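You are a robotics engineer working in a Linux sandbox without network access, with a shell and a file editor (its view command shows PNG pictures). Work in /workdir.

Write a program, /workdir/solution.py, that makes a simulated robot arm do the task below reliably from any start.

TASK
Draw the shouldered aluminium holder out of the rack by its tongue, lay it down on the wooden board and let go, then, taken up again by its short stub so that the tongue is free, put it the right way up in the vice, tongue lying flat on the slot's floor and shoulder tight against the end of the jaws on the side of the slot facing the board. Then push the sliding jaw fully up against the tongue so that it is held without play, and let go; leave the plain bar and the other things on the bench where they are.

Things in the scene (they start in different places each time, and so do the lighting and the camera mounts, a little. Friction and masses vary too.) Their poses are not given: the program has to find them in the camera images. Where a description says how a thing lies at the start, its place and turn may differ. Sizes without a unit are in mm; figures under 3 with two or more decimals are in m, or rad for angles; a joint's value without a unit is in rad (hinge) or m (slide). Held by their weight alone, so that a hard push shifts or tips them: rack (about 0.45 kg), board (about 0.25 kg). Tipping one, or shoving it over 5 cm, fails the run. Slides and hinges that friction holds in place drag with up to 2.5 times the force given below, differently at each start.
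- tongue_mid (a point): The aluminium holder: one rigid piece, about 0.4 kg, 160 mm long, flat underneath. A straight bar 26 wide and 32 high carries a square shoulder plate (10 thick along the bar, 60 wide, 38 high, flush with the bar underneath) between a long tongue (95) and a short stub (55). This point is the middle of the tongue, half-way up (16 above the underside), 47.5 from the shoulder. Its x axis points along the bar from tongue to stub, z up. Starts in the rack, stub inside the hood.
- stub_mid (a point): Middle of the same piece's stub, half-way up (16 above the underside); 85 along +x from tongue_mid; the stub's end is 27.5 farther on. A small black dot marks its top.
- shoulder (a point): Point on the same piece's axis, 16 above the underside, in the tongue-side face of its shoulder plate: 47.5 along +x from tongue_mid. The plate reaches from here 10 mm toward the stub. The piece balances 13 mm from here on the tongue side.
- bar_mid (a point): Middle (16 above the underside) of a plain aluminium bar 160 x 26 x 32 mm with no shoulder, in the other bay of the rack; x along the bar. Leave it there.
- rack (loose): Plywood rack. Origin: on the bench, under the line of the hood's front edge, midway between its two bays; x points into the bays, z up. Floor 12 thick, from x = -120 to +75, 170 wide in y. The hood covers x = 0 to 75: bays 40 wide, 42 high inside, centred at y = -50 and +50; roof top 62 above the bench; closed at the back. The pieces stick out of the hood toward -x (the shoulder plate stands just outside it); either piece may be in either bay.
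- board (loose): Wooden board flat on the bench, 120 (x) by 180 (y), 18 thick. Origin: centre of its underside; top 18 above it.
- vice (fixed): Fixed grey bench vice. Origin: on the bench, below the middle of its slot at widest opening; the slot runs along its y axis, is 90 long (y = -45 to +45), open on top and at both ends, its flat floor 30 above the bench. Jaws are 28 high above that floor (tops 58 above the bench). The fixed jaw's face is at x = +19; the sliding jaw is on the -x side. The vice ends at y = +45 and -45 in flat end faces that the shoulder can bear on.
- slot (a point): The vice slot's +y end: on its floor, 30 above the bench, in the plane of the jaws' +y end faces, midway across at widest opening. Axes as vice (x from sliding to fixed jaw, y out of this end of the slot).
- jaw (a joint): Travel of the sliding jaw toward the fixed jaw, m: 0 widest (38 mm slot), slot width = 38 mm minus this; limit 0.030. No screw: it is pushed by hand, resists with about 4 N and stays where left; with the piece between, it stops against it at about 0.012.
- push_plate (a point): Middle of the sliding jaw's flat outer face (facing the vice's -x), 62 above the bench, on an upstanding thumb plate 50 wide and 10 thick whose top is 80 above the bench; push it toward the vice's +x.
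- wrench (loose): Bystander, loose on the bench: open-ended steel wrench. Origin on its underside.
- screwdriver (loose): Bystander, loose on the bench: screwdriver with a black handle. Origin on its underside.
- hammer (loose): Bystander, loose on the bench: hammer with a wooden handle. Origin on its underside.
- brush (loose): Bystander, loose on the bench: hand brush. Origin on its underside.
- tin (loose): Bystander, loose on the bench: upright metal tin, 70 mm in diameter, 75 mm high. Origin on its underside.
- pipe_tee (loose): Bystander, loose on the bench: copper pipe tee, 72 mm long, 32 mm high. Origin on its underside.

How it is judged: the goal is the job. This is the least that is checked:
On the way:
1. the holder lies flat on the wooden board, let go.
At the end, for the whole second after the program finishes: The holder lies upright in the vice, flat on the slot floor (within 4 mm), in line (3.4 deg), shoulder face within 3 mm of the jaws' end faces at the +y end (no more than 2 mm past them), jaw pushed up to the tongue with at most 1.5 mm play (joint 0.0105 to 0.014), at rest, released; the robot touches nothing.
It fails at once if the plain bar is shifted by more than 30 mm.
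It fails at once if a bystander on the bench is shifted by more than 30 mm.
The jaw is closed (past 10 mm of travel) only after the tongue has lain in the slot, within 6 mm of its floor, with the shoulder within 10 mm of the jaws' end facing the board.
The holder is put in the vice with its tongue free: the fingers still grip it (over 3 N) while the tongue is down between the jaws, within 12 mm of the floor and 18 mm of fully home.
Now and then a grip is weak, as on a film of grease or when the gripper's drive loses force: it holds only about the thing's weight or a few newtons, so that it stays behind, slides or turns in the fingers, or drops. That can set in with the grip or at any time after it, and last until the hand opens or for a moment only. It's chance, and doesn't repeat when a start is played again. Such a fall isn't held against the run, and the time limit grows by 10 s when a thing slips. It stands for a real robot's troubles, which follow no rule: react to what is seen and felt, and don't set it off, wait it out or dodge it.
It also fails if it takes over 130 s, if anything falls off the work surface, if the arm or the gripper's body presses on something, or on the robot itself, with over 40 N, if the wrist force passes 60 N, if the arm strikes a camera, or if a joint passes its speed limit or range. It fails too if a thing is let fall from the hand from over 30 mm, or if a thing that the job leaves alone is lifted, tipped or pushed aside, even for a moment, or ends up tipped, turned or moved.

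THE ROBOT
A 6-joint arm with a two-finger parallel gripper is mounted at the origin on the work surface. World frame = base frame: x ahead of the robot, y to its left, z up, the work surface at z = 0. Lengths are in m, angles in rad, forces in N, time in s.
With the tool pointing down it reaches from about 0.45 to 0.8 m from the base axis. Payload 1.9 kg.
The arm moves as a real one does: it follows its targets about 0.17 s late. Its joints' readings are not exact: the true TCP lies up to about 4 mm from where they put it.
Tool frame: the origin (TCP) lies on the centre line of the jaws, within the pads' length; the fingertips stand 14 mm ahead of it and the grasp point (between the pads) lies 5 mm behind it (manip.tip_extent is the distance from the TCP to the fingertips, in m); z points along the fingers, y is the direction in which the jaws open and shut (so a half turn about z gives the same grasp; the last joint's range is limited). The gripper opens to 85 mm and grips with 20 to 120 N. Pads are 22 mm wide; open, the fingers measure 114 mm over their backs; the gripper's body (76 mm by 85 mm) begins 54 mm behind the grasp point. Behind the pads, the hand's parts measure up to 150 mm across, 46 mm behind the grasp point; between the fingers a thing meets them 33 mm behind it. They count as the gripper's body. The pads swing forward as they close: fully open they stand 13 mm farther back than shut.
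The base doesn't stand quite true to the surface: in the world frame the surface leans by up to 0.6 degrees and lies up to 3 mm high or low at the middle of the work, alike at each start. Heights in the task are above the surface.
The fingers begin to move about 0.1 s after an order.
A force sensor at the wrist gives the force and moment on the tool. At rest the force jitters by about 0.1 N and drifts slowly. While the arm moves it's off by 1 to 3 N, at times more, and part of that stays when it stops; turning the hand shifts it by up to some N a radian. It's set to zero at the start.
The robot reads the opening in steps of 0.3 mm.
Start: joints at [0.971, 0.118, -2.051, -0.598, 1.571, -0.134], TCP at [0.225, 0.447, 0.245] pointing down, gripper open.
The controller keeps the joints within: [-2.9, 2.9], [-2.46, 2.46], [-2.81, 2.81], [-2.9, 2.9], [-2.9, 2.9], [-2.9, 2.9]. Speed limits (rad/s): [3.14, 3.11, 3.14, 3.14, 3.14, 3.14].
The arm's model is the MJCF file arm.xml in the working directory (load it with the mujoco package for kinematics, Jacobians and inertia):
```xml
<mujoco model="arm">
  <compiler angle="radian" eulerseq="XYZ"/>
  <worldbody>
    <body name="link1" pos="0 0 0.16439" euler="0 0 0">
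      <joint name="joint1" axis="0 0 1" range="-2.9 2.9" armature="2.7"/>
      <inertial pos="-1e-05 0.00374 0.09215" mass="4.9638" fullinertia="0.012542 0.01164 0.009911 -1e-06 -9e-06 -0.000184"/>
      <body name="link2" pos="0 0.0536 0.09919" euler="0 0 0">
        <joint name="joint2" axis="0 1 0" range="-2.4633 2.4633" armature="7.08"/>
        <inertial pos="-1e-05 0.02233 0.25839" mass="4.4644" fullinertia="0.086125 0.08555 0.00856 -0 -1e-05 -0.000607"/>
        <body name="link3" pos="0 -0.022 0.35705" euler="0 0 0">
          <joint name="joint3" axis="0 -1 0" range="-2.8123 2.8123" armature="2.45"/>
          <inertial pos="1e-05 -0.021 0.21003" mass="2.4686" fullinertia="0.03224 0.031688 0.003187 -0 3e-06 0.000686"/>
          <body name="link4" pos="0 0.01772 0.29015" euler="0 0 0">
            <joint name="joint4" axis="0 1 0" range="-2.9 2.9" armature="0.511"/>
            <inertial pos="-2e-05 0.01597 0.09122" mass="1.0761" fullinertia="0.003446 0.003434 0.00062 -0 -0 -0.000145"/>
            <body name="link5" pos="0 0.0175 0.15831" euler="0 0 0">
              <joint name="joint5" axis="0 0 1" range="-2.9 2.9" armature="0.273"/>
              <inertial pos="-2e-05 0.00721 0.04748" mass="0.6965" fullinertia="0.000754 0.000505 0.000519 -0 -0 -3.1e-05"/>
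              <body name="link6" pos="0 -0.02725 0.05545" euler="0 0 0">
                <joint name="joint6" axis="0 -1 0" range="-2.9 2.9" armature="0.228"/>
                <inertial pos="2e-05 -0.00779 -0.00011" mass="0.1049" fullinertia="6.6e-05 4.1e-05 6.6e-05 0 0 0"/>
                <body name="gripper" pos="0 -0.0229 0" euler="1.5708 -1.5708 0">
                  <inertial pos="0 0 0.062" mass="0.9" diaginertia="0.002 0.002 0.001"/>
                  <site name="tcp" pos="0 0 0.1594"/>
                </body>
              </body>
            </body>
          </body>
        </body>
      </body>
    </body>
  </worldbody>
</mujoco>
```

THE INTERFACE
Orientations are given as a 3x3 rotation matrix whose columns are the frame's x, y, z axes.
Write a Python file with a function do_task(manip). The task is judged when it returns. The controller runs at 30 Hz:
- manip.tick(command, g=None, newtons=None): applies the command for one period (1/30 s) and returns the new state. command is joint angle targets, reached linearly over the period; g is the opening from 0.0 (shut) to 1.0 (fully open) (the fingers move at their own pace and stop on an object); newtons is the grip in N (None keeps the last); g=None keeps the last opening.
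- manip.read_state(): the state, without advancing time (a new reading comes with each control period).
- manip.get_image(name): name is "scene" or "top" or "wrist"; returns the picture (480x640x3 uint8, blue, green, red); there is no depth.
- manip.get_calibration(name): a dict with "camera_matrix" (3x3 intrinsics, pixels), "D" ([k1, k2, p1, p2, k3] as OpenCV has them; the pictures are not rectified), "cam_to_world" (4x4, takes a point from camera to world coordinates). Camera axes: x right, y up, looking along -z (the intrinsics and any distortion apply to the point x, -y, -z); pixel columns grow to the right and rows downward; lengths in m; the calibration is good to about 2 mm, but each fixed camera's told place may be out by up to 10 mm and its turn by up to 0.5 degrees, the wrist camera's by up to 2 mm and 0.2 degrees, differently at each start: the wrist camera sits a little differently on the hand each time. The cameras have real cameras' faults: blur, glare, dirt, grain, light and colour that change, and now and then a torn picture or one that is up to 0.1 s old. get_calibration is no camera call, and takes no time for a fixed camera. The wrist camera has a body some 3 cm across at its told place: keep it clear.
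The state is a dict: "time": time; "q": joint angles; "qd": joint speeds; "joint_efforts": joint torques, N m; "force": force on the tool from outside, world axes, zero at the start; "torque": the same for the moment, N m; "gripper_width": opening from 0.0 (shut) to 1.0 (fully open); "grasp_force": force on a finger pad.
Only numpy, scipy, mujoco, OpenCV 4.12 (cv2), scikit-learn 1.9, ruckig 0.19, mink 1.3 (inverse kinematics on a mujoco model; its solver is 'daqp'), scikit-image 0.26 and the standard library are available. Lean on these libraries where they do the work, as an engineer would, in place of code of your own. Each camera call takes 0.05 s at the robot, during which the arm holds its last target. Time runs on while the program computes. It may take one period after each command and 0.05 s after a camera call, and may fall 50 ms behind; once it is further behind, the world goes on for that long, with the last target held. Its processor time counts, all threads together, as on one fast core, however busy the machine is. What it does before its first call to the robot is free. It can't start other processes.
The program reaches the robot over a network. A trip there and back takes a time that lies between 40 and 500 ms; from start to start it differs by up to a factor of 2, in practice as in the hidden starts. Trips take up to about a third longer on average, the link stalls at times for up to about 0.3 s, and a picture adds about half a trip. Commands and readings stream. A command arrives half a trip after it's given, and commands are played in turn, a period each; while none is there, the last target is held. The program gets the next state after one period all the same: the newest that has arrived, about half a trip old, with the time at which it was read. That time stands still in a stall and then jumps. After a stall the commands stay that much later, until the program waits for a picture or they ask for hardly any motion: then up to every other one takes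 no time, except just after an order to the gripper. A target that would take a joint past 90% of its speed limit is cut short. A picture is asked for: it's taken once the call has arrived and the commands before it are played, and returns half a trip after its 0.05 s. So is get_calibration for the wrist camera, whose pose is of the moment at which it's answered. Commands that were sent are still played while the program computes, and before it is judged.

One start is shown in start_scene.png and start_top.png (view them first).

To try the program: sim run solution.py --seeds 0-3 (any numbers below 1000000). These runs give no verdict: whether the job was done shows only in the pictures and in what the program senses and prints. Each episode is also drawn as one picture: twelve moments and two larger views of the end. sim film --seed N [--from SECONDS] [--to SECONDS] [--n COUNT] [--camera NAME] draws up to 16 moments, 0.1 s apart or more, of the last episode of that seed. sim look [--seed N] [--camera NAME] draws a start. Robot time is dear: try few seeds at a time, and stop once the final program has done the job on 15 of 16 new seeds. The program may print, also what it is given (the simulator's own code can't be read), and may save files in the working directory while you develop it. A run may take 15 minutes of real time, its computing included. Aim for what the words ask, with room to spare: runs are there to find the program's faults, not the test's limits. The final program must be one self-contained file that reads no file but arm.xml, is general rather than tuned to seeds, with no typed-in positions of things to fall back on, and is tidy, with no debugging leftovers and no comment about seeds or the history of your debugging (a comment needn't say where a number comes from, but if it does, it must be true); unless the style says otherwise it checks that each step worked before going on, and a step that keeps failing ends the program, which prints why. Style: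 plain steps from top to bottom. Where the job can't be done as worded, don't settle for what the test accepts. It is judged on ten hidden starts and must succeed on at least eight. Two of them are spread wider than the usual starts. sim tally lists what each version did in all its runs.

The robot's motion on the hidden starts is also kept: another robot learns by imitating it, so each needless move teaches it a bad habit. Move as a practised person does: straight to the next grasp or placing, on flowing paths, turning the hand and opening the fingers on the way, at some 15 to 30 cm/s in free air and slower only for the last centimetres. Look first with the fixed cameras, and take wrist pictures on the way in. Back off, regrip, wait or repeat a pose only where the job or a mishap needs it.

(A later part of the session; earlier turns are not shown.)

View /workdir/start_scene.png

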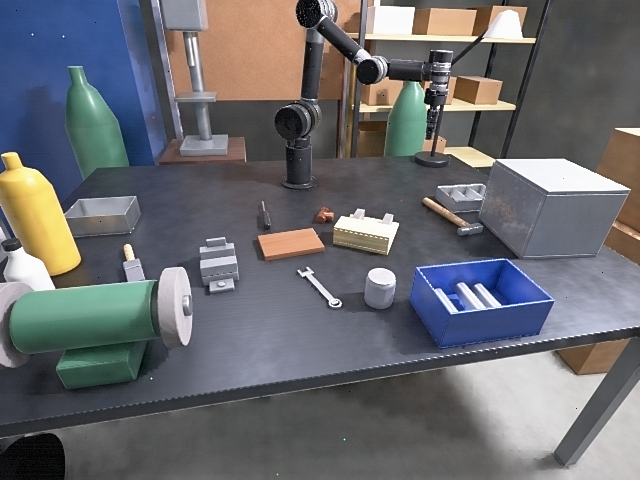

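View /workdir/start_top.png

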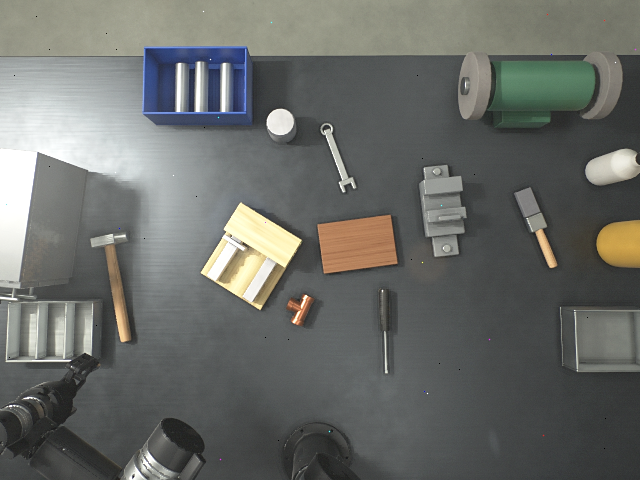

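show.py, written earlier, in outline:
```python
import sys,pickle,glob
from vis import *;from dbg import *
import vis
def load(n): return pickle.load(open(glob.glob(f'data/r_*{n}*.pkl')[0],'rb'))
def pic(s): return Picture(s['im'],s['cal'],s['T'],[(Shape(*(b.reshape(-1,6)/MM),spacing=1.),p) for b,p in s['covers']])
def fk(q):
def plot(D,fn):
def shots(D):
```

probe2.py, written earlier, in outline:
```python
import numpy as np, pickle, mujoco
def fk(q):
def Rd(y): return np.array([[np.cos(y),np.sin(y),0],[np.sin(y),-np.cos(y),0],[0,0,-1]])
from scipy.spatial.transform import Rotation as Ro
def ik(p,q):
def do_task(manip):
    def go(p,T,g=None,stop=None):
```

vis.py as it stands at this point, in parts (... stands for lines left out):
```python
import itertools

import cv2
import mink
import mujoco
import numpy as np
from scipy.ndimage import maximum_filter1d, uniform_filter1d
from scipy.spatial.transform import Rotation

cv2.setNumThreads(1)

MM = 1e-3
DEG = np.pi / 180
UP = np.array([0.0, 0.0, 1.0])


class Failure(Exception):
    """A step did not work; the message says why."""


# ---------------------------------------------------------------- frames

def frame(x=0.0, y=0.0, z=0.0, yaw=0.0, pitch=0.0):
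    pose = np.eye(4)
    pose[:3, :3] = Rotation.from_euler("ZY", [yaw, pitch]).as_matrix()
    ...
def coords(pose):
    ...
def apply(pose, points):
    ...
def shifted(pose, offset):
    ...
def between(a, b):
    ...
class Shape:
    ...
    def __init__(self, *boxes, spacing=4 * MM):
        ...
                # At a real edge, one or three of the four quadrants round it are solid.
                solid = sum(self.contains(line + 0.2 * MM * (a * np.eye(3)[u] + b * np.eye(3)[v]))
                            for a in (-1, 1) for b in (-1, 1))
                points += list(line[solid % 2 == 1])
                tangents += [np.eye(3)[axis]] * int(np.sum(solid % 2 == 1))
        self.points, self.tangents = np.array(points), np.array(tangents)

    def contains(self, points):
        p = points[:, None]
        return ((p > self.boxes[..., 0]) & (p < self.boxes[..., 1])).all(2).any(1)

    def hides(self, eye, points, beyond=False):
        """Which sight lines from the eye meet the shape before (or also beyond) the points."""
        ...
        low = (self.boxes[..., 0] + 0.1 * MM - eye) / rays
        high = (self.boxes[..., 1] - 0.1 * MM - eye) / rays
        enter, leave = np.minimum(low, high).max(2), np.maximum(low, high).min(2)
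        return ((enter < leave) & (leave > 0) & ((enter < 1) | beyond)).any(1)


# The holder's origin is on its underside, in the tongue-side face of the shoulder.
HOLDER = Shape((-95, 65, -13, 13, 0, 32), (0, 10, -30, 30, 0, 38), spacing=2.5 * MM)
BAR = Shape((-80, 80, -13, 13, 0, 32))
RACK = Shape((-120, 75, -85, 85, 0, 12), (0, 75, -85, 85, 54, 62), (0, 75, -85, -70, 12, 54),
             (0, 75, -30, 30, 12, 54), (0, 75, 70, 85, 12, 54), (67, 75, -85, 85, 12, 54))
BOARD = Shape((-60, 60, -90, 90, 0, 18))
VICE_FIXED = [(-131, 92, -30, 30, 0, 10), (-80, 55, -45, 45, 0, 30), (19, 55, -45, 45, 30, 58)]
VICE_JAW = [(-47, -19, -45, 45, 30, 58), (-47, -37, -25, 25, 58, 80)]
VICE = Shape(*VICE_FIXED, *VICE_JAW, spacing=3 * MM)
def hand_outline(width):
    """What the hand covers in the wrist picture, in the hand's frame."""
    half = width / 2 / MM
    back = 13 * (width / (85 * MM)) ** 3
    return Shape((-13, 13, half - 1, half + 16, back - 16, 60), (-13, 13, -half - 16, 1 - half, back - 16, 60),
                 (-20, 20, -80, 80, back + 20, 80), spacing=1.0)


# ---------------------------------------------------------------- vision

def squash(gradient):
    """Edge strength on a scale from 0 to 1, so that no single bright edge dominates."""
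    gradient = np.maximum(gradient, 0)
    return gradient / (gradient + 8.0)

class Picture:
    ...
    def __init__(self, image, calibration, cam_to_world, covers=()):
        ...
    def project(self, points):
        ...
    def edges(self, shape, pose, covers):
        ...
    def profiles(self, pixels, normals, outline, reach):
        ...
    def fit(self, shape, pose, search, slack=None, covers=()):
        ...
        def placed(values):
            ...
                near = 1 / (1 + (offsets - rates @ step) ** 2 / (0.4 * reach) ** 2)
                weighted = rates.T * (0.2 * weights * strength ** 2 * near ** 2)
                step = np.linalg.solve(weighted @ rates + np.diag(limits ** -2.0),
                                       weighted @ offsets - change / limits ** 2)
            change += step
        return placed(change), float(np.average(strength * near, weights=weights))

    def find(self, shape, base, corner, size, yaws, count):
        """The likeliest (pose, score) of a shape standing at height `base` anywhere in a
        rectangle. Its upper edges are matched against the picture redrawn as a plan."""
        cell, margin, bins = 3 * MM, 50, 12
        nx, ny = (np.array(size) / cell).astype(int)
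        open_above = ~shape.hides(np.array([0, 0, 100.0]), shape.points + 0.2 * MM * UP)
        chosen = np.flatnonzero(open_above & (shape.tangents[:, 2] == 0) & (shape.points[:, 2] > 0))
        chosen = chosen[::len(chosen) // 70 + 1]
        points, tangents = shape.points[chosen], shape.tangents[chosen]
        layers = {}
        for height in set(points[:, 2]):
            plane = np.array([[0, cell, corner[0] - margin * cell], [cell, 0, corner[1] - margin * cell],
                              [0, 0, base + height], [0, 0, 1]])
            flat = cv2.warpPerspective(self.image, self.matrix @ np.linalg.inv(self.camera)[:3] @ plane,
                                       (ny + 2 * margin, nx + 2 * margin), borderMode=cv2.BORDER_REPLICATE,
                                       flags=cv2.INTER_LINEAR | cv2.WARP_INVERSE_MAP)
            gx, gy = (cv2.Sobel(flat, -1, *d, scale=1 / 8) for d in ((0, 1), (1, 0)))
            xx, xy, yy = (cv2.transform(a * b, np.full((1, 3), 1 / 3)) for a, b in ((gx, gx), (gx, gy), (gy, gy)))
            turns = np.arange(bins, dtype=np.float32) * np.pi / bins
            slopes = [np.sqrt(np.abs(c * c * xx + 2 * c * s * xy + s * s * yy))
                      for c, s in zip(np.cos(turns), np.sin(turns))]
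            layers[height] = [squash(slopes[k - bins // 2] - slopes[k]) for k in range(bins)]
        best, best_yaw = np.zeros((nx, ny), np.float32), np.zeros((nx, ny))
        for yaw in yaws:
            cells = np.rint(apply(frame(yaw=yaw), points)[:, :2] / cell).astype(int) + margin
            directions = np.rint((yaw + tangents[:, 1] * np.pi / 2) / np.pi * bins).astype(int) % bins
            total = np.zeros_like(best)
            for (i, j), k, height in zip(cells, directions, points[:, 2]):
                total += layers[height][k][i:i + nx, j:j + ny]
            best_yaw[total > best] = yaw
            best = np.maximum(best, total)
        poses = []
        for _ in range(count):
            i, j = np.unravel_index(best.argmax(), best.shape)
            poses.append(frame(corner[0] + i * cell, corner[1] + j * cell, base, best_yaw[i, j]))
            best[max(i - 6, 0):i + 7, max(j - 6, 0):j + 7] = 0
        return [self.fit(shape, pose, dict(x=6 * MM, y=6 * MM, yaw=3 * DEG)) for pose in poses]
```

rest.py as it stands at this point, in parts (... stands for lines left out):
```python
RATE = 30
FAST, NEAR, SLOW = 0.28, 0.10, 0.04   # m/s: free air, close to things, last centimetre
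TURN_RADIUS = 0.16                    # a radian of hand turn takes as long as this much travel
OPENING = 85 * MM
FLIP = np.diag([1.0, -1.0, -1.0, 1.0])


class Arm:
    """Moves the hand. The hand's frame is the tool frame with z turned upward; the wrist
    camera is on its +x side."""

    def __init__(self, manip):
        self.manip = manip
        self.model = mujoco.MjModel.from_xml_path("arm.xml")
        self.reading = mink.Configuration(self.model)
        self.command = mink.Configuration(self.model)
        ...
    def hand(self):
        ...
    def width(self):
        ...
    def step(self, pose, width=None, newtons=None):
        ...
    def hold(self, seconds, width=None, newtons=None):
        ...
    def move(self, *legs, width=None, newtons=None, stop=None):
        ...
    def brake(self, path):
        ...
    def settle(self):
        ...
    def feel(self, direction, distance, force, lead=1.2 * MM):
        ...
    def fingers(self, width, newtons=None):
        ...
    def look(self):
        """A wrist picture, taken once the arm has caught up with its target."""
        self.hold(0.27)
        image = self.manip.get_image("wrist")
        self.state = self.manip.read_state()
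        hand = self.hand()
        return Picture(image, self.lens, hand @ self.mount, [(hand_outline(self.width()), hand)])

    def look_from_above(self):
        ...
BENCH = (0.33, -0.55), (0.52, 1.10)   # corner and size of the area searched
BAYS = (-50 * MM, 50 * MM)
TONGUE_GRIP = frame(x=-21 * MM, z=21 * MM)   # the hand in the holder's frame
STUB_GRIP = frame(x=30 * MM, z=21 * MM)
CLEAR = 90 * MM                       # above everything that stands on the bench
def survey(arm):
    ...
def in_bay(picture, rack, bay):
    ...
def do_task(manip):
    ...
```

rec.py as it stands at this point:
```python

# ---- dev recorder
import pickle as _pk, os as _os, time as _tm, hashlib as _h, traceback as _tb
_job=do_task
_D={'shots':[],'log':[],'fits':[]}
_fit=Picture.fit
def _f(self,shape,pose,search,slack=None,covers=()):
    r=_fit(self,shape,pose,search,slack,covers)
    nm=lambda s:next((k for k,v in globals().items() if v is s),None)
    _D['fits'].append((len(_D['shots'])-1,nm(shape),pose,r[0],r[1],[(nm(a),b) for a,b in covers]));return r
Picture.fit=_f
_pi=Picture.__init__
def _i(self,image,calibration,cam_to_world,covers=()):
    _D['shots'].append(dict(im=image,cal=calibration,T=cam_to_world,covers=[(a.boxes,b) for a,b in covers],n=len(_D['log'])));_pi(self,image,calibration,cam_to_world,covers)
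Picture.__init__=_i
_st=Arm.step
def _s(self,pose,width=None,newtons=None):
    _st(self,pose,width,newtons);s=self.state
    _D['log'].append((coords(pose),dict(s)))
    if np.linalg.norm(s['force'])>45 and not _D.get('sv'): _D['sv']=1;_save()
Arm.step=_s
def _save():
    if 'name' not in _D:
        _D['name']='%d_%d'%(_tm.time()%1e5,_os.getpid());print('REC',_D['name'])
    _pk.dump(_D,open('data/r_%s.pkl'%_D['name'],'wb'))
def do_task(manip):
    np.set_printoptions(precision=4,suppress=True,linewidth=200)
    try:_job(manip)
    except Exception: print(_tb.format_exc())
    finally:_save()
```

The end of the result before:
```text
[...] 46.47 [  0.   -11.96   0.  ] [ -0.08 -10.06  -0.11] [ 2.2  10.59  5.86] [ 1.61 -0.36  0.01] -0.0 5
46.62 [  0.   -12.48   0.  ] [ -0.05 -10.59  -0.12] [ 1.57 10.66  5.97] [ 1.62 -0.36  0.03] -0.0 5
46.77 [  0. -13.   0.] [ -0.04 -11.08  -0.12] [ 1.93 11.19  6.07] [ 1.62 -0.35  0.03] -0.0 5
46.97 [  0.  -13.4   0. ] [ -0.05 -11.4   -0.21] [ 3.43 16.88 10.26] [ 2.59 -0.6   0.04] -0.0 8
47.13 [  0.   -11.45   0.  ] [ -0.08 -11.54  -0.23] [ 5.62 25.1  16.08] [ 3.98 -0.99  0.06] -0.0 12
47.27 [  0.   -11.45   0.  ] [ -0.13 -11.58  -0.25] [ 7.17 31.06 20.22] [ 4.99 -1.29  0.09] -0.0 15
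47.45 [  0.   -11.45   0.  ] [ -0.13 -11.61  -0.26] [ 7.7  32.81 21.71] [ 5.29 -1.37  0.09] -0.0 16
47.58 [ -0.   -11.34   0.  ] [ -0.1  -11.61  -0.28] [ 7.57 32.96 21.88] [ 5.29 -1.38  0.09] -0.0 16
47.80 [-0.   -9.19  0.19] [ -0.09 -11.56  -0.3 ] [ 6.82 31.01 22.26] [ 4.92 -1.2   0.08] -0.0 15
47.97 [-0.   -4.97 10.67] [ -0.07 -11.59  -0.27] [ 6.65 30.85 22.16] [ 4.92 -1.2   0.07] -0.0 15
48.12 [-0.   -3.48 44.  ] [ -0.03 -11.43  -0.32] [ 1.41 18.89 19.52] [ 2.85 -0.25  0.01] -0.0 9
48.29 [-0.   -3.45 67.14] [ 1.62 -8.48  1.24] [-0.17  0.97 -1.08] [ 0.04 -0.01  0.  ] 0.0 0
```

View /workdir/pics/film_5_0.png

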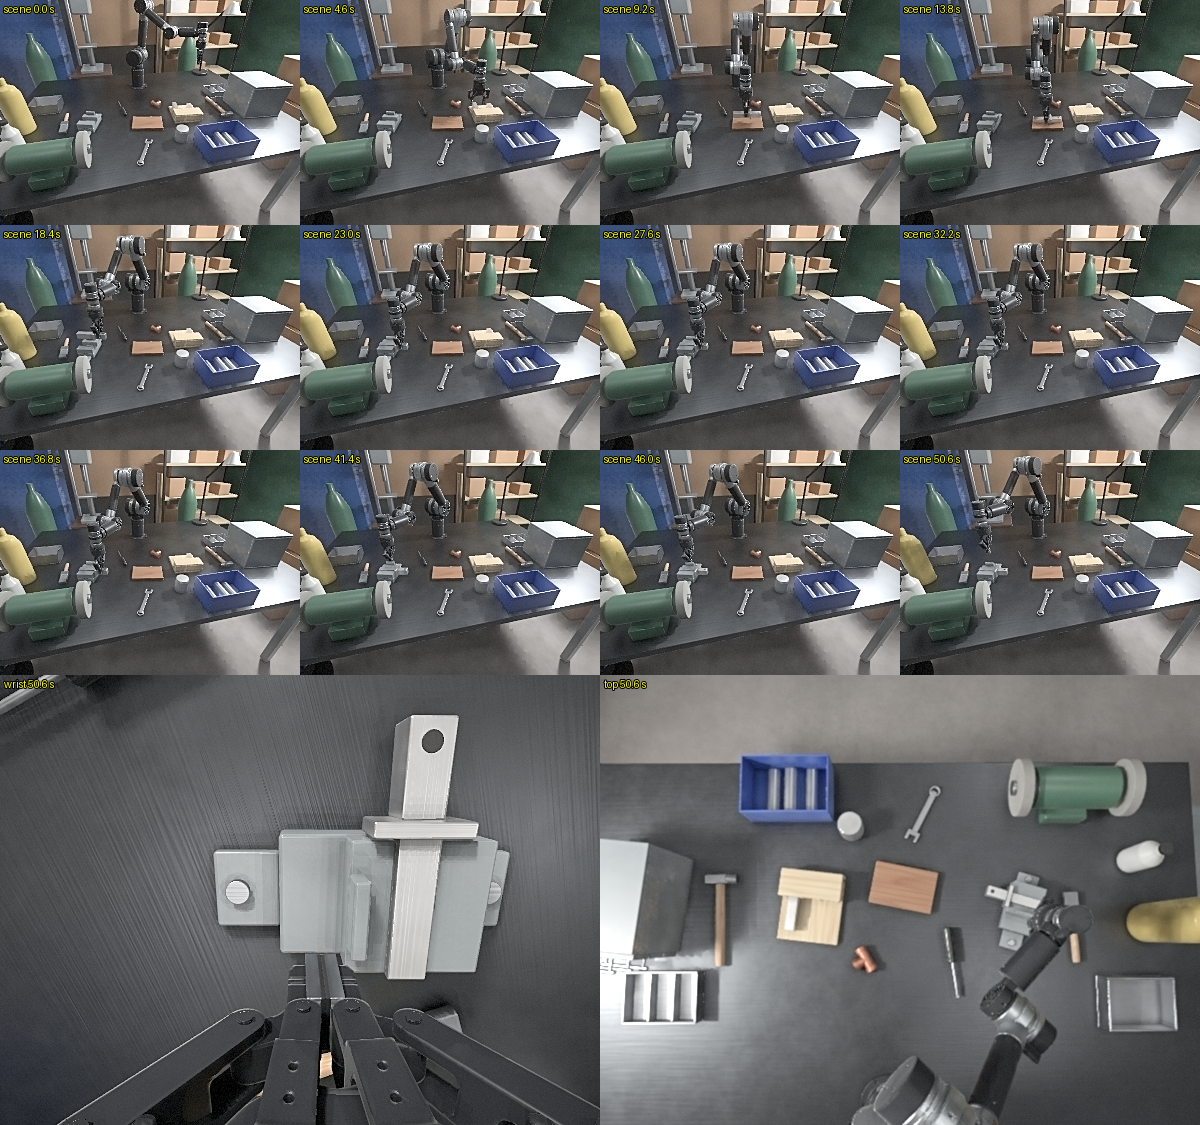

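```bash
cd /workdir; cat > t5.py <<'E'
from show import *
import probe2 as P
np.set_printoptions(precision=2,suppress=True,linewidth=200)
D=load('21668');L=D['log'];q=L[0][1]['q'].copy();Q=[]
for c,s in L: q=P.ik(c[:4],q);Q.append(q)
Q=np.array(Q);R=np.array([s['q'] for _,s in L]);E=np.array([s['joint_efforts'] for _,s in L]);t=np.array([s['time'] for _,s in L]);V=np.array([s['qd'] for _,s in L])
G=[]
for r in R: DD.qpos[:]=r;mujoco.mj_forward(M,DD);G.append(DD.qfrc_bias.copy())
E=E-np.array(G)
idx=np.r_[60:260,330:640,1040:len(L)]
W=1900;im=np.full((6*200,W,3),255,np.uint8);x=np.arange(len(idx))/len(idx)*W
lag=13
for j in range(6):
    for u in range(-10,11,2):cv2.line(im,(0,j*200+100-u*9),(W,j*200+100-u*9),(225,)*3 if u else (150,)*3)
    for Y,col in (((np.roll(Q,lag,0)-R)[idx,j]*1e3,(0,0,255)),(E[idx,j]*(.5 if j<3 else 2),(0,150,0)),(np.sign(V[idx,j])*np.abs(V[idx,j])**.5*10,(255,0,0))):
        cv2.polylines(im,[np.c_[x,j*200+100-np.clip(Y,-11,11)*9].astype(np.int32)],0,col,1,cv2.LINE_AA)
for k in range(0,len(idx),30):cv2.putText(im,'%.0f'%t[idx[k]],(int(x[k]),12),0,.4,(0,0,0))
cv2.imwrite('m.png',im)
for s in D['shots'][1:]:
    n=s['n']
    if n<len(L):print(t[n],(Q[n-1]-R[n])*1e3,E[n:n+3].mean(0))
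for n in (700,800,1000):print(t[n],(Q[n-1]-R[n])*1e3,E[n-10:n+10].mean(0))
E
python t5.py
```

View /workdir/m.png

```text
3.6833 [-0.36  0.32  0.22 -0.05 -0.02  0.09] [-5.62  9.67  4.99 -2.69 -0.07  0.68]
8.4667 [-1.17  0.9   2.38  1.37  0.09 -1.08] [-5.58  7.66  6.32  1.92  0.08 -0.7 ]
13.8167 [ 0.04 -0.06 -0.89  0.07  0.07 -0.01] [-4.16 -9.7  -3.55  2.66  0.85 -0.69]
17.8833 [-1.2   0.5   0.6  -0.06 -0.65 -0.37] [-5.53  7.58  6.61  1.88 -0.05 -0.68]
38.3667 [-0.05 -1.13  0.28  0.04  0.43  0.2 ] [ -5.55 -10.79   4.9    2.66   0.08  -0.65]
26.175 [-2.11 -1.05  1.08  4.43  0.49 -0.23] [ 1.95  6.48 -1.79  0.92 -0.69 -0.82]
29.5333 [-2.14 -1.06  1.1   4.45  0.48 -0.29] [ 1.92  6.47 -1.78  0.93 -0.68 -0.81]
36.2083 [-2.12 -1.07  1.12  4.43  0.49 -0.2 ] [ 1.93  6.49 -1.78  0.93 -0.68 -0.81]
```

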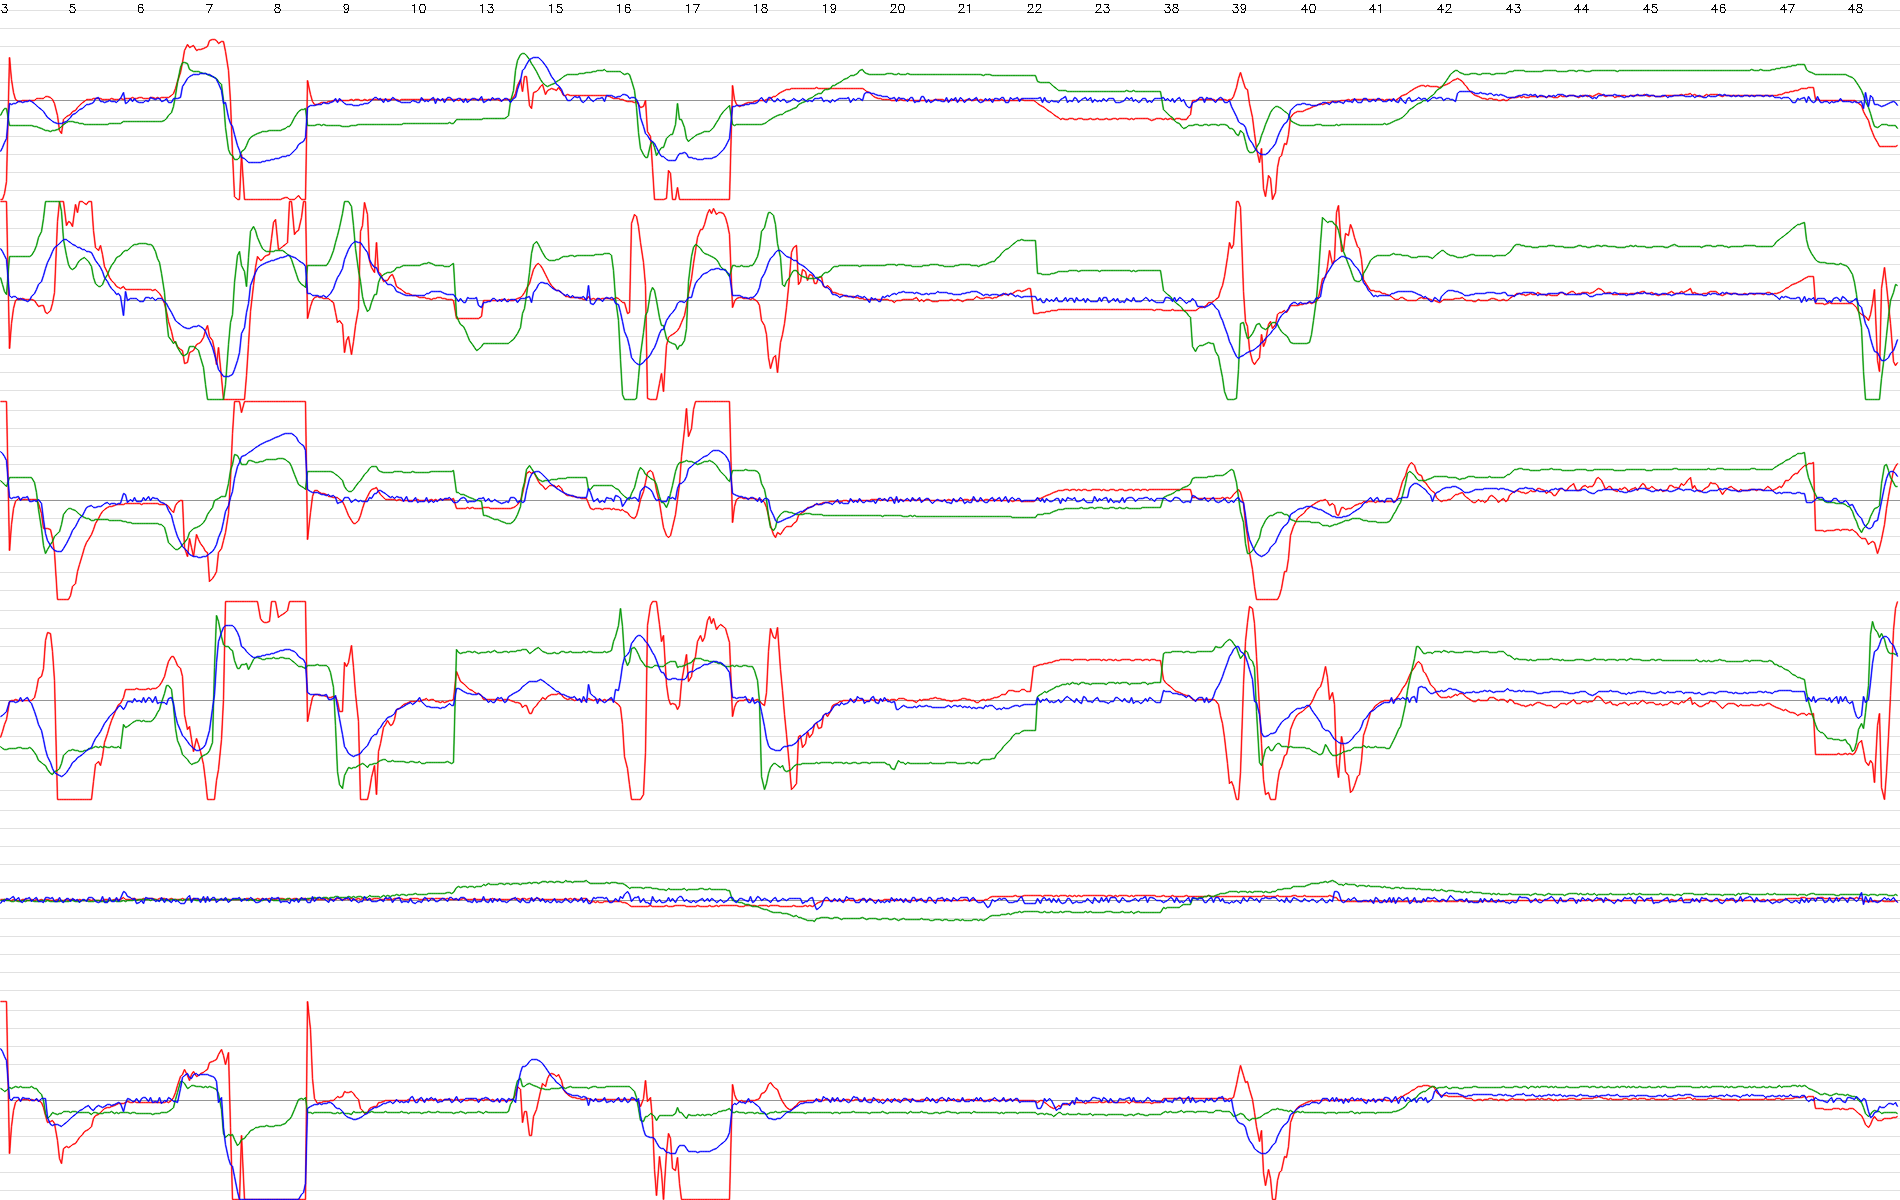

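```bash
cd /workdir; cat > t6.py <<'E'
from show import *
D=load('21668');f=[f for f in D['fits'] if f[0]==3][0];p=pic(D['shots'][3])
g=p.image[100:190,310:390].mean(2);ys,xs=np.nonzero(g<(g.min()+255)/2);n,l,st,c=cv2.connectedComponentsWithStats((g<(g.min()+255)/2).astype(np.uint8));k=l[48,40]
C=between(f[3],p.camera);r=C[:3,:3]@np.linalg.inv(p.matrix)@np.r_[c[k]+[310,100],1];t=(.032-C[2,3])/r[2];print(C[:3,3]+t*r,np.sqrt(st[k,4]/np.pi)*t/388.5)
for f in D['fits']:
    if f[1]=='HOLDER' and f[0]<2:print(f[0],coords(between(f[5][0][1],f[3])),f[4])
def hand_outline(width):
    half = width / 2 / MM
    back = 13 * (width / (85 * MM)) ** 3
    finger = [(-13, 13, half - 2, half + 17, back - 16, 60), (-13, 13, half - 5, half + 45, back + 24, 80), (-20, 20, half / 2 - 3, 80, back + 34, 80)]
    return Shape(*finger, *((a, b, -d, -c, e, f) for a, b, c, d, e, f in finger), (-14, 14, -40, 40, 56, 80), spacing=1.0)
out=[]
for k,w in((1,.085),(4,.0245),(6,0)):
    s=D['shots'][k];p=pic(s);H=s['covers'][0][1];C=between(H,p.camera)
    u,v=np.meshgrid(np.arange(0,640,4),np.arange(0,480,4));r=np.c_[u.ravel(),v.ravel(),np.ones(u.size)]@np.linalg.inv(p.matrix).T@C[:3,:3].T
    m=hand_outline(w).hides(C[:3,3],C[:3,3]+r);im=p.image.astype(np.uint8);im[v.ravel()[m],u.ravel()[m]]=(0,0,255);out.append(im)
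cv2.imwrite('m.png',np.hstack(out))
E
python t6.py
```

View /workdir/m.png

```text
[ 0.05178827 -0.00031003  0.032     ] 0.0060232988589589646
0 [-0.02712842 -0.04744093  0.012      -0.00272104 -0.        ] 0.3057179104388008
0 [-0.0241985   0.05202795  0.012      -0.00152426 -0.        ] 0.1578919738555582
1 [-0.02686948 -0.04880562  0.012      -0.00599152 -0.        ] 0.2694949083956354
1 [-0.02202144  0.04830662  0.012      -0.00162982 -0.        ] 0.18604213417740853
```

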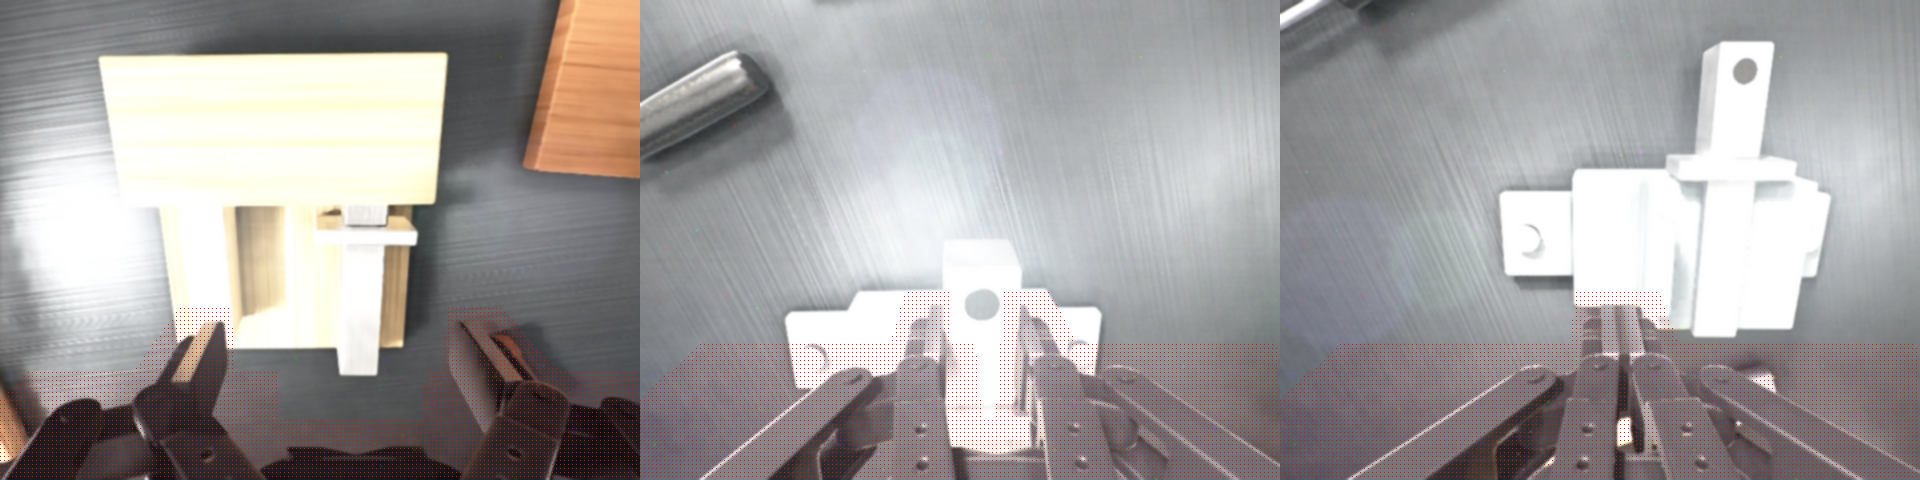

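```bash
cd /workdir; python - <<'E'
s=open('vis.py').read()
a=s.index("def hand_outline");b=s.index("# ---------------------------------------------------------------- vision")
s=s[:a]+'''def hand_outline(width):
    """What the hand covers in the wrist picture, in the hand's frame."""
    half = width / 2 / MM
    back = 13 * (width / OPENING) ** 3
    left = [(-12, 12, half - 1, half + 15, back - 14, 60), (-11, 11, half - 3, half + 45, back + 26, 80),
            (-18, 18, 0.6 * half + 2, 80, back + 39, 80)]
    right = [(x0, x1, -y1, -y0, z0, z1) for x0, x1, y0, y1, z0, z1 in left]
    return Shape(*left, *right, (-14, 14, -40, 40, 56, 80), spacing=1.0)


'''+s[b:]
s=s.replace("UP = np.array([0.0, 0.0, 1.0])\n","UP = np.array([0.0, 0.0, 1.0])\nOPENING = 85 * MM\n")
s=s.replace('''    def contains(self''','''    def with_dot(self, centre, radius):
        """Add the rim of a round mark on a top face."""
        turns = np.arange(24) * np.pi / 12
        ring = np.c_[np.cos(turns), np.sin(turns), 0 * turns]
        self.points = np.r_[self.points, centre + radius * ring]
        self.tangents = np.r_[self.tangents, np.cross(UP, ring)]
        return self

    def contains(self''')
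s=s.replace("HOLDER = Shape((-95, 65, -13, 13, 0, 32), (0, 10, -30, 30, 0, 38), spacing=2.5 * MM)","DOT = np.array([52, 0, 32]) * MM\nHOLDER = Shape((-95, 65, -13, 13, 0, 32), (0, 10, -30, 30, 0, 38), spacing=2.5 * MM).with_dot(DOT, 6 * MM)")
s=s.replace("directions = np.rint((yaw + tangents[:, 1] * np.pi / 2) / np.pi * bins).astype(int) % bins","directions = np.rint((yaw + np.arctan2(tangents[:, 1], tangents[:, 0])) / np.pi * bins).astype(int) % bins")
s=s.replace('''    def find(self''','''    def shows_dot(self, holder):
        """Whether the black dot is where this pose of the holder puts it."""
        ring = np.array([(1, 1, 0), (1, -1, 0), (-1, 1, 0), (-1, -1, 0)])
        at = self.project(apply(holder, np.r_[DOT + 2 * MM * ring, DOT + 7 * MM * ring]))
        grey = cv2.remap(self.image, at[None].astype(np.float32), None, cv2.INTER_LINEAR)[0].mean(1)
        return grey[:4].max() < np.sort(grey[4:])[1] - 10

    def find(self''')
s=s.replace('''    """A step did not work; the message says why."""
''','''    """The job cannot go on; the message says why."""


class Mishap(Exception):
    """The holder is not where it should be; the step can be tried again."""
''')
open('vis.py','w').write(s)
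E
cat > rest.py <<'E'

# ---------------------------------------------------------------- the arm

RATE = 30
FAST, NEAR, SLOW, CREEP = 0.28, 0.12, 0.04, 0.003   # m/s
TURN_RADIUS = 0.18   # a radian of hand turn takes as long as this much travel
FLIP = np.diag([1.0, -1.0, -1.0, 1.0])


class Arm:
    """Moves the hand. The hand's frame is the tool frame with z turned upward; the wrist
    camera is on its +x side."""

    def __init__(self, manip):
        self.model = mujoco.MjModel.from_xml_path("arm.xml")
        self.reading = mink.Configuration(self.model)
        self.command = mink.Configuration(self.model)
        self.task = mink.FrameTask("tcp", "site", position_cost=1.0, orientation_cost=1.0)
        self.manip = manip
        self.states = deque([manip.read_state()], maxlen=8)
        self.command.update(np.array(self.states[-1]["q"]))
        self.target = self.hand()
        self.lens = manip.get_calibration("wrist")
        self.mount = between(self.target, self.lens["cam_to_world"])

    def hand(self):
        self.reading.update(np.array(self.states[-1]["q"]))
        return self.reading.get_transform_frame_to_world("tcp", "site").as_matrix() @ FLIP

    def width(self):
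        return self.states[-1]["gripper_width"] * OPENING

    def felt(self, name, count=3):
        """The median of the last few readings of "force" or "torque"."""
        return np.median([state[name] for state in list(self.states)[-count:]], axis=0)

    def step(self, pose, width=None, newtons=None):
        self.task.set_target(mink.SE3.from_matrix(pose @ FLIP))
        for _ in range(2):
            self.command.integrate_inplace(mink.solve_ik(self.command, [self.task], 1.0, "daqp", 1e-6), 1.0)
        if np.linalg.norm(self.task.compute_error(self.command)) > 5 * MM:
            raise Failure(f"the hand cannot reach {np.round(coords(pose), 3)}")
        self.target = pose
        self.states.append(self.manip.tick(self.command.q, None if width is None else width / OPENING, newtons))

    def hold(self, seconds, width=None, newtons=None):
        for _ in range(round(seconds * RATE)):
            self.step(self.target, width, newtons)

    def move(self, *legs, watch=None):
        """Flow through legs of (pose, speed) or (pose, speed, finger width); smoothing in time
        rounds the corners. If watch() names a mishap, the arm brakes and it is raised."""
        knots, times, orders = [coords(self.target)], [0.0], []
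        for pose, speed, *width in legs:
            orders += [(times[-1], w) for w in width]
            knots.append(coords(pose))
            gap = knots[-1] - knots[-2]
            times.append(times[-1] + max(np.linalg.norm(gap[:3]), TURN_RADIUS * np.abs(gap[3:]).max(), 1e-6) / speed)
        clock = np.arange(-5, np.ceil(times[-1] * RATE) + 7) / RATE
        path = np.stack([np.interp(clock, times, column) for column in np.transpose(knots)], 1)
        for _ in range(2):
            path = uniform_filter1d(path, 7, axis=0, mode="nearest")
        for k, now in enumerate(clock):
            self.step(frame(*path[k]), orders.pop(0)[1] if orders and now >= orders[0][0] else None)
            mishap = watch and watch()
            if mishap:
                for place in k + np.cumsum(np.linspace(1, 0, 8)[1:-1]):
                    self.step(frame(*(np.interp(place, np.arange(len(path)), column) for column in path.T)))
                raise Mishap(mishap)

    def feel(self, direction, distance, zero, force, drift=0.0, speed=CREEP):
        """Creep on until the force against the direction has risen by `force` over `zero`, and
        return whether it did. The arm is stiff and the readings are late, so the target waits
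        while the link stalls and is drawn back to where the contact was felt."""
        start, sent = self.target, 0.0
        while sent < distance:
            if self.states[-1]["time"] > self.states[-3]["time"]:
                sent += speed / RATE
            self.step(shifted(start, (direction + drift) * sent))
            if (zero - self.felt("force")) @ direction > force:
                reached = (self.hand() - start)[:3, 3] @ direction
                self.step(shifted(self.target, direction * min(reached - sent, 0.0)))
                return True
        return False

    def grip(self, newtons):
        """Shut the fingers until they press on something."""
        for _ in range(2 * RATE):
            self.step(self.target, 0.0, newtons)
            if self.states[-1]["grasp_force"] > 10 and self.width() < 35 * MM or self.width() < 15 * MM:
                break

    def look(self, settle=0.27):
        """A wrist picture, taken once the arm has caught up with its target."""
        self.hold(settle)
        image = self.manip.get_image("wrist")
        self.states.extend([self.manip.read_state()] * 3)
        hand = self.hand()
        return Picture(image, self.lens, hand @ self.mount, [(hand_outline(self.width()), hand)])

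    def look_from_above(self):
        calibration = self.manip.get_calibration("top")
        return Picture(self.manip.get_image("top"), calibration, calibration["cam_to_world"])


# ---------------------------------------------------------------- finding things

WORK_AREA = (0.33, -0.55), (0.52, 1.10)   # corner and size of what the arm can reach on the bench
BAYS = (-50 * MM, 50 * MM)
RACK_FLOOR, BOARD_TOP, SLOT_FLOOR, JAW_TOP = 12 * MM, 18 * MM, 30 * MM, 58 * MM
TRIES = 4


class Bench:
    """The poses of the things as last seen."""

    def __init__(self, rack, board, vice):
        self.rack, self.board, self.vice = rack, board, vice
        self.holder = None

    def on_board(self):
        """The holder's place on the board: along it, the tongue toward the vice."""
        return self.board @ frame(0, 15 * MM, BOARD_TOP, yaw=90 * DEG)

    def in_vice(self):
        return self.vice @ frame(0, 45 * MM, SLOT_FLOOR, yaw=90 * DEG)


def in_bay(picture, rack, bay):
    """The holder's best fit in one bay of the rack."""
    start = rack @ frame(-25 * MM, bay, RACK_FLOOR)
    return picture.fit(HOLDER, start, dict(x=12 * MM, y=6 * MM), dict(yaw=1 * DEG), [(RACK, rack)])


def close_look(arm, name, shape, pose, span, grip=None):
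    """Refine a pose with the wrist camera. If the holder is held at `grip`, check its seat in
    the fingers too. Returns the picture, the pose, and the grip as the camera sees it."""
    for attempt in range(TRIES):
        picture = arm.look()
        covers, seen_grip = [], None
        if grip is not None:
            seen_grip = grip_in(picture, arm.hand(), grip)
            if seen_grip is None:
                if attempt:
                    raise Mishap("the holder has shifted in the fingers")
                continue
            covers = [(HOLDER, arm.hand() @ np.linalg.inv(seen_grip))]
        seen, score = picture.fit(shape, pose, dict(x=span, y=span, yaw=2.5 * DEG), dict(z=4 * MM), covers)
        print(name, score, coords(between(pose, seen)))#DEV
        if score > 0.2:
            return picture, seen, seen_grip
    raise Failure(f"the wrist camera does not find the {name}")


def grip_in(picture, hand, grip):
    """The hand's place on the holder as the picture shows it, or None if the holder has slipped."""
    expected = hand @ np.linalg.inv(grip)
    seen, score = picture.fit(HOLDER, expected, dict(x=6 * MM, y=3 * MM, z=6 * MM), dict(pitch=5 * DEG, yaw=0.5 * DEG))
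    x, y, z, _, pitch = coords(between(seen, hand)) - coords(grip)
    print("grip", score, np.array([x, y, z]) / MM, pitch / DEG, picture.shows_dot(seen))#DEV
    if not picture.shows_dot(seen) or abs(x) > 7 * MM or abs(z) > 4.5 * MM or abs(pitch) > 3 * DEG:
        return None
    return frame(x, y) @ grip


def lying_at(picture, expected):
    """The holder's pose if the picture shows it lying flat about where expected, else None."""
    seen, score = picture.fit(HOLDER, expected, dict(x=10 * MM, y=6 * MM, yaw=3 * DEG), dict(z=3 * MM, pitch=3 * DEG))
    x, y, z, yaw, pitch = coords(between(expected, seen))
    print("lying", score, np.array([x, y, z]) / MM, yaw / DEG, pitch / DEG, picture.shows_dot(seen))#DEV
    if not picture.shows_dot(seen) or abs(z) > 5 * MM or abs(pitch) > 3.5 * DEG:
        return None
    return expected @ frame(x, y, 0, yaw)


# ---------------------------------------------------------------- the steps

TONGUE_GRIP = frame(x=-22 * MM, z=21 * MM)   # the hand in the holder's frame
STUB_GRIP = frame(x=30 * MM, z=21 * MM)
CARRY_HEIGHT = 90 * MM   # of the holder's underside: above all that stands on the bench


def above(pose, height):
    return shifted(pose, height * UP)


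def at_height(pose, z):
    return above(pose, z - pose[2, 3])


def survey(arm):
    """Find rack, board and vice, and the likelier bay of the holder, with the top camera."""
    for _ in range(TRIES):
        picture = arm.look_from_above()
        fits = [picture.find(shape, 0.0, *WORK_AREA, np.arange(-60, 61, 3) * DEG, 6) for shape in (RACK, BOARD, VICE)]
        trios = [trio for trio in itertools.product(*fits) if min(score for _, score in trio) > 0.22
                 and all(np.linalg.norm((a - b)[:2, 3]) > 0.13 for (a, _), (b, _) in itertools.combinations(trio, 2))]
        if trios:
            bench = Bench(*(pose for pose, _ in max(trios, key=lambda trio: sum(score for _, score in trio))))
            return bench, np.array([in_bay(picture, bench.rack, bay)[1] for bay in BAYS])
    raise Failure("the top camera does not show rack, board and vice")


def find_holder_in_rack(arm, bench, votes):
    """Go over the rack, and pin down rack and holder with the wrist camera."""
    arm.move((bench.rack @ frame(-45 * MM, 0.6 * BAYS[votes.argmax()], 0.14), FAST))
    for _ in range(TRIES):
        picture, rack, _ = close_look(arm, "rack", RACK, bench.rack, 25 * MM)
        # The top camera's error is much the same all over the bench.
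        error = (rack - bench.rack)[:3, 3]
        bench.rack, bench.board, bench.vice = rack, shifted(bench.board, error), shifted(bench.vice, error)
        poses, scores = zip(*(in_bay(picture, rack, bay) for bay in BAYS))
        print("bays", votes, np.array(scores), [coords(between(rack, p)) for p in poses])#DEV
        votes = votes + scores
        if np.ptp(votes) > 0.04:
            bench.holder = poses[votes.argmax()]
            return
    raise Failure("cannot tell the holder from the plain bar")


def take(arm, holder, grip, newtons):
    """Grip the holder, coming from above unless the open fingers already straddle it."""
    hand = holder @ grip
    if (arm.target - hand)[2, 3] > 20 * MM:
        arm.move((above(hand, 45 * MM), FAST, 55 * MM), (hand, NEAR))
    else:
        arm.move((hand, NEAR, OPENING))
    arm.grip(newtons)
    if not 22 * MM < arm.width() < 29 * MM:
        raise Mishap("the fingers did not close on the holder")


def dropped(arm):
    return arm.width() < 18 * MM and "the holder has slipped out of the fingers"


def lay_on_board(arm, bench):
    """Draw the holder out of the rack by its tongue, lay it on the board and let go."""
    take(arm, bench.holder, TONGUE_GRIP, 60)
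    legs = [(above(arm.target, 6 * MM), SLOW / 2)]
    x, y, *_ = coords(between(bench.rack, bench.holder))
    if -85 * MM < x < 0 and abs(y) < 85 * MM:
        bay = min(BAYS, key=lambda bay: abs(bay - y))
        legs = [(bench.rack @ frame(shoulder, bay, RACK_FLOOR + 6 * MM) @ TONGUE_GRIP, speed)
                for shoulder, speed in ((x, SLOW / 2), (-88 * MM, NEAR))]
    arm.move(*legs, (at_height(legs[-1][0], CARRY_HEIGHT + TONGUE_GRIP[2, 3]), FAST),
             (at_height(bench.on_board(), CARRY_HEIGHT) @ TONGUE_GRIP, FAST), watch=lambda: dropped(arm))

    _, board, grip = close_look(arm, "board", BOARD, bench.board, 15 * MM, TONGUE_GRIP)
    bench.board, bench.vice = board, shifted(bench.vice, (board - bench.board)[:3, 3])
    zero, hand = arm.felt("force"), bench.on_board() @ grip
    arm.move((above(hand, 16 * MM), FAST), (above(hand, 4.5 * MM), SLOW), watch=lambda: dropped(arm))
    if not arm.feel(-UP, 14 * MM, zero, 3.0):
        raise Mishap("the holder did not touch the board")
    print("board touch", coords(between(hand, arm.target)) / MM)#DEV

    arm.hold(0.5, OPENING)
    bench.holder = lying_at(arm.look(settle=0), arm.target @ np.linalg.inv(grip))
    if bench.holder is None or arm.width() < 70 * MM:
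        raise Mishap("the holder is not lying flat on the board")


def seat_in_vice(arm, bench):
    """Take the holder by its stub, lower it into the slot, slide it home and let go."""
    take(arm, bench.holder, STUB_GRIP, 80)
    start = arm.target
    standoff = frame(x=7 * MM)
    arm.move((above(start, 12 * MM), SLOW), (at_height(start, CARRY_HEIGHT + STUB_GRIP[2, 3]), FAST),
             (above(bench.in_vice() @ standoff, 75 * MM) @ STUB_GRIP, FAST), watch=lambda: dropped(arm))

    _, bench.vice, grip = close_look(arm, "vice", VICE, bench.vice, 15 * MM, STUB_GRIP)
    zero, home = arm.felt("force"), bench.in_vice() @ grip
    inward = -home[:3, 0]
    # Coming in on a slant takes up the joints' friction before the slide along the floor.
    arm.move((above(home @ frame(x=11 * MM), 40 * MM), FAST), (above(home @ frame(x=9 * MM), 16 * MM), NEAR),
             (above(home @ frame(x=6 * MM), 4.5 * MM), SLOW), watch=lambda: dropped(arm))
    if not arm.feel(-UP, 14 * MM, zero, 3.0, drift=0.3 * inward) or (arm.target - home)[2, 3] > 7 * MM:
        raise Mishap("the tongue did not reach the slot's floor")
    print("floor touch", coords(between(home, arm.target)) / MM)#DEV
    if not arm.feel(inward, 14 * MM, zero, 10.0):
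        raise Mishap("the shoulder did not meet the jaws")
    print("shoulder touch", coords(between(home, arm.target)) / MM)#DEV

    arm.hold(0.4, 60 * MM)
    bench.holder = lying_at(arm.look(settle=0), arm.target @ np.linalg.inv(grip))
    if bench.holder is None or between(bench.in_vice(), bench.holder)[0, 3] > 4 * MM:
        raise Mishap("the holder is not home in the vice")
    print("seat", coords(between(bench.in_vice(), bench.holder)) / MM)#DEV


def close_jaw(arm, bench):
    """Push the thumb plate with the back of the shut fingers until the jaw stops on the tongue."""
    def beside_plate(x, z=82 * MM):
        return bench.vice @ frame(x, 0, z, yaw=90 * DEG)

    zero, clear = arm.felt("force"), beside_plate(-70 * MM, 0.108)
    arm.move((at_height(arm.target, clear[2, 3]), FAST), (clear, FAST, 0.0), (beside_plate(-68 * MM), NEAR),
             (beside_plate(-54 * MM), SLOW))
    if not arm.feel(bench.vice[:3, 0], 22 * MM, zero, 16.0):
        raise Failure("the jaw did not come up against the tongue")
    print("push", coords(between(bench.vice, arm.target)) / MM)#DEV
    back = shifted(arm.target, -8 * MM * bench.vice[:3, 0])
    arm.move((back, SLOW), (above(back, 70 * MM), FAST))
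    arm.look()


def do_task(manip):
    arm = Arm(manip)
    try:
        bench, votes = survey(arm)
        find_holder_in_rack(arm, bench, votes)
        lay_on_board(arm, bench)
        seat_in_vice(arm, bench)
        close_jaw(arm, bench)
    except Failure as why:
        print("Stopped:", why)
E
sed -i 's/^import itertools$/import itertools\nfrom collections import deque/' vis.py
sed -i 's/s=self.state$/s=self.states[-1]/' rec.py
cat vis.py rest.py rec.py > dev.py; sim run dev.py --seeds 1-3
```

```text
seed 1: ran (11.27 s, 0.52 s of it while the program computed)
  peaks (forces smoothed over 0.04 s; joint_speed as a share of its limit): {'wrist_N': 8.15, 'joint_speed': 0.55}
  printed:
    rack 0.4951606280800656 [ 0.0063 -0.0087  0.0003  0.004  -0.    ]
    bays [0.2277 0.3583] [0.1578 0.3765] [array([-0.0185, -0.0501,  0.012 ,  0.0019, -0.    ]), array([-0.0165,  0.0533,  0.012 ,  0.0072, -0.    ])]
    grip 0.27248579687429625 [ 2.17   -1.5306  8.5542] -0.547942431430433 True
    grip 0.3155212764102536 [ 1.9966 -2.0653  7.8816] -0.6673571830097025 True
    Traceback (most recent call last):
      File "/workdir/dev.py", line 607, in do_task
        try:_job(manip)
            ~~~~^^^^^^^
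      File "/workdir/dev.py", line 575, in do_task
        lay_on_board(arm, bench)
        ~~~~~~~~~~~~^^^^^^^^^^^^
      File "/workdir/dev.py", line 512, in lay_on_board
        _, board, grip = close_look(arm, "board", BOARD, bench.board, 15 * MM, TONGUE_GRIP)
                         ~~~~~~~~~~^^^^^^^^^^^^^^^^^^^^^^^^^^^^^^^^^^^^^^^^^^^^^^^^^^^^^^^^
      File "/workdir/dev.py", line 408, in close_look
        raise Mishap("the holder has shifted in the fingers")
    program.Mishap: the holder has shifted in the fingers
    
    REC 21934_7334
seed 2: ran (12.41 s, 0.48 s of it while the program computed)
  peaks (forces smoothed over 0.04 s; joint_speed as a share of its limit): {'wrist_N': 7.76, 'joint_speed': 0.48}
  printed:
    rack 0.5172439381480107 [-0.0136 -0.0028 -0.0029  0.0051 -0.    ]
    bays [0.2753 0.3057] [0.2424 0.345 ] [array([-0.0272, -0.0499,  0.012 ,  0.0055, -0.    ]), array([-0.0128,  0.0514,  0.012 , -0.0076, -0.    ])]
    grip 0.2688597556495304 [-0.2037  0.3866  6.6277] -0.5583384494489092 False
    grip 0.26849763276260785 [-0.1997  0.3876  6.6895] -0.5415661522322669 False
    Traceback (most recent call last):
      File "/workdir/dev.py", line 607, in do_task
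        try:_job(manip)
            ~~~~^^^^^^^
      File "/workdir/dev.py", line 575, in do_task
        lay_on_board(arm, bench)
        ~~~~~~~~~~~~^^^^^^^^^^^^
      File "/workdir/dev.py", line 512, in lay_on_board
        _, board, grip = close_look(arm, "board", BOARD, bench.board, 15 * MM, TONGUE_GRIP)
                         ~~~~~~~~~~^^^^^^^^^^^^^^^^^^^^^^^^^^^^^^^^^^^^^^^^^^^^^^^^^^^^^^^^
      File "/workdir/dev.py", line 408, in close_look
        raise Mishap("the holder has shifted in the fingers")
    program.Mishap: the holder has shifted in the fingers
    
    REC 21930_7333
seed 3: ran (23.33 s, 0.52 s of it while the program computed)
  peaks (forces smoothed over 0.04 s; joint_speed as a share of its limit): {'wrist_N': 21.32, 'joint_speed': 0.44}
  printed:
    rack 0.4822725428556805 [-0.0013  0.0095  0.0008  0.006  -0.    ]
    bays [0.2453 0.2147] [0.1912 0.2977] [array([-0.0249, -0.0513,  0.012 , -0.0087, -0.    ]), array([-0.0172,  0.0517,  0.012 ,  0.0015, -0.    ])]
    grip 0.2623597609993631 [2.0089 0.2082 3.7296] 0.1719740002004232 True
    board 0.7424362314926585 [ 0.0015 -0.0019 -0.0016  0.0061 -0.    ]
    board touch [-0.      0.      4.2295 -0.      0.    ]
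    lying 0.2593126178682334 [-0.9792  0.2873 -1.6257] -0.4167629243132958 0.11706092958232069 True
    grip 0.39767233151627684 [ 0.4052 -0.7478  3.6558] -0.21706833429600794 True
    vice 0.5873293354103158 [-0.0005 -0.0004  0.0001  0.0075 -0.    ]
    floor touch [ 5.25    0.      4.3359  0.     -0.    ]
    shoulder touch [ 4.2343  0.      4.3359  0.     -0.    ]
    lying 0.3366653733616256 [ 0.0375 -0.733  -1.6664] -0.0931524155948482 0.9115719364790033 True
    Traceback (most recent call last):
      File "/workdir/dev.py", line 607, in do_task
        try:_job(manip)
            ~~~~^^^^^^^
      File "/workdir/dev.py", line 576, in do_task
        seat_in_vice(arm, bench)
        ~~~~~~~~~~~~^^^^^^^^^^^^
      File "/workdir/dev.py", line 550, in seat_in_vice
        raise Mishap("the holder is not home in the vice")
    program.Mishap: the holder is not home in the vice
    
    REC 21940_7335
seed 1 drawn, picture: /workdir/pics/film_8_1.png
seed 2 drawn, picture: /workdir/pics/film_8_2.png
seed 3 drawn, picture: /workdir/pics/film_8_3.png
3 run
```

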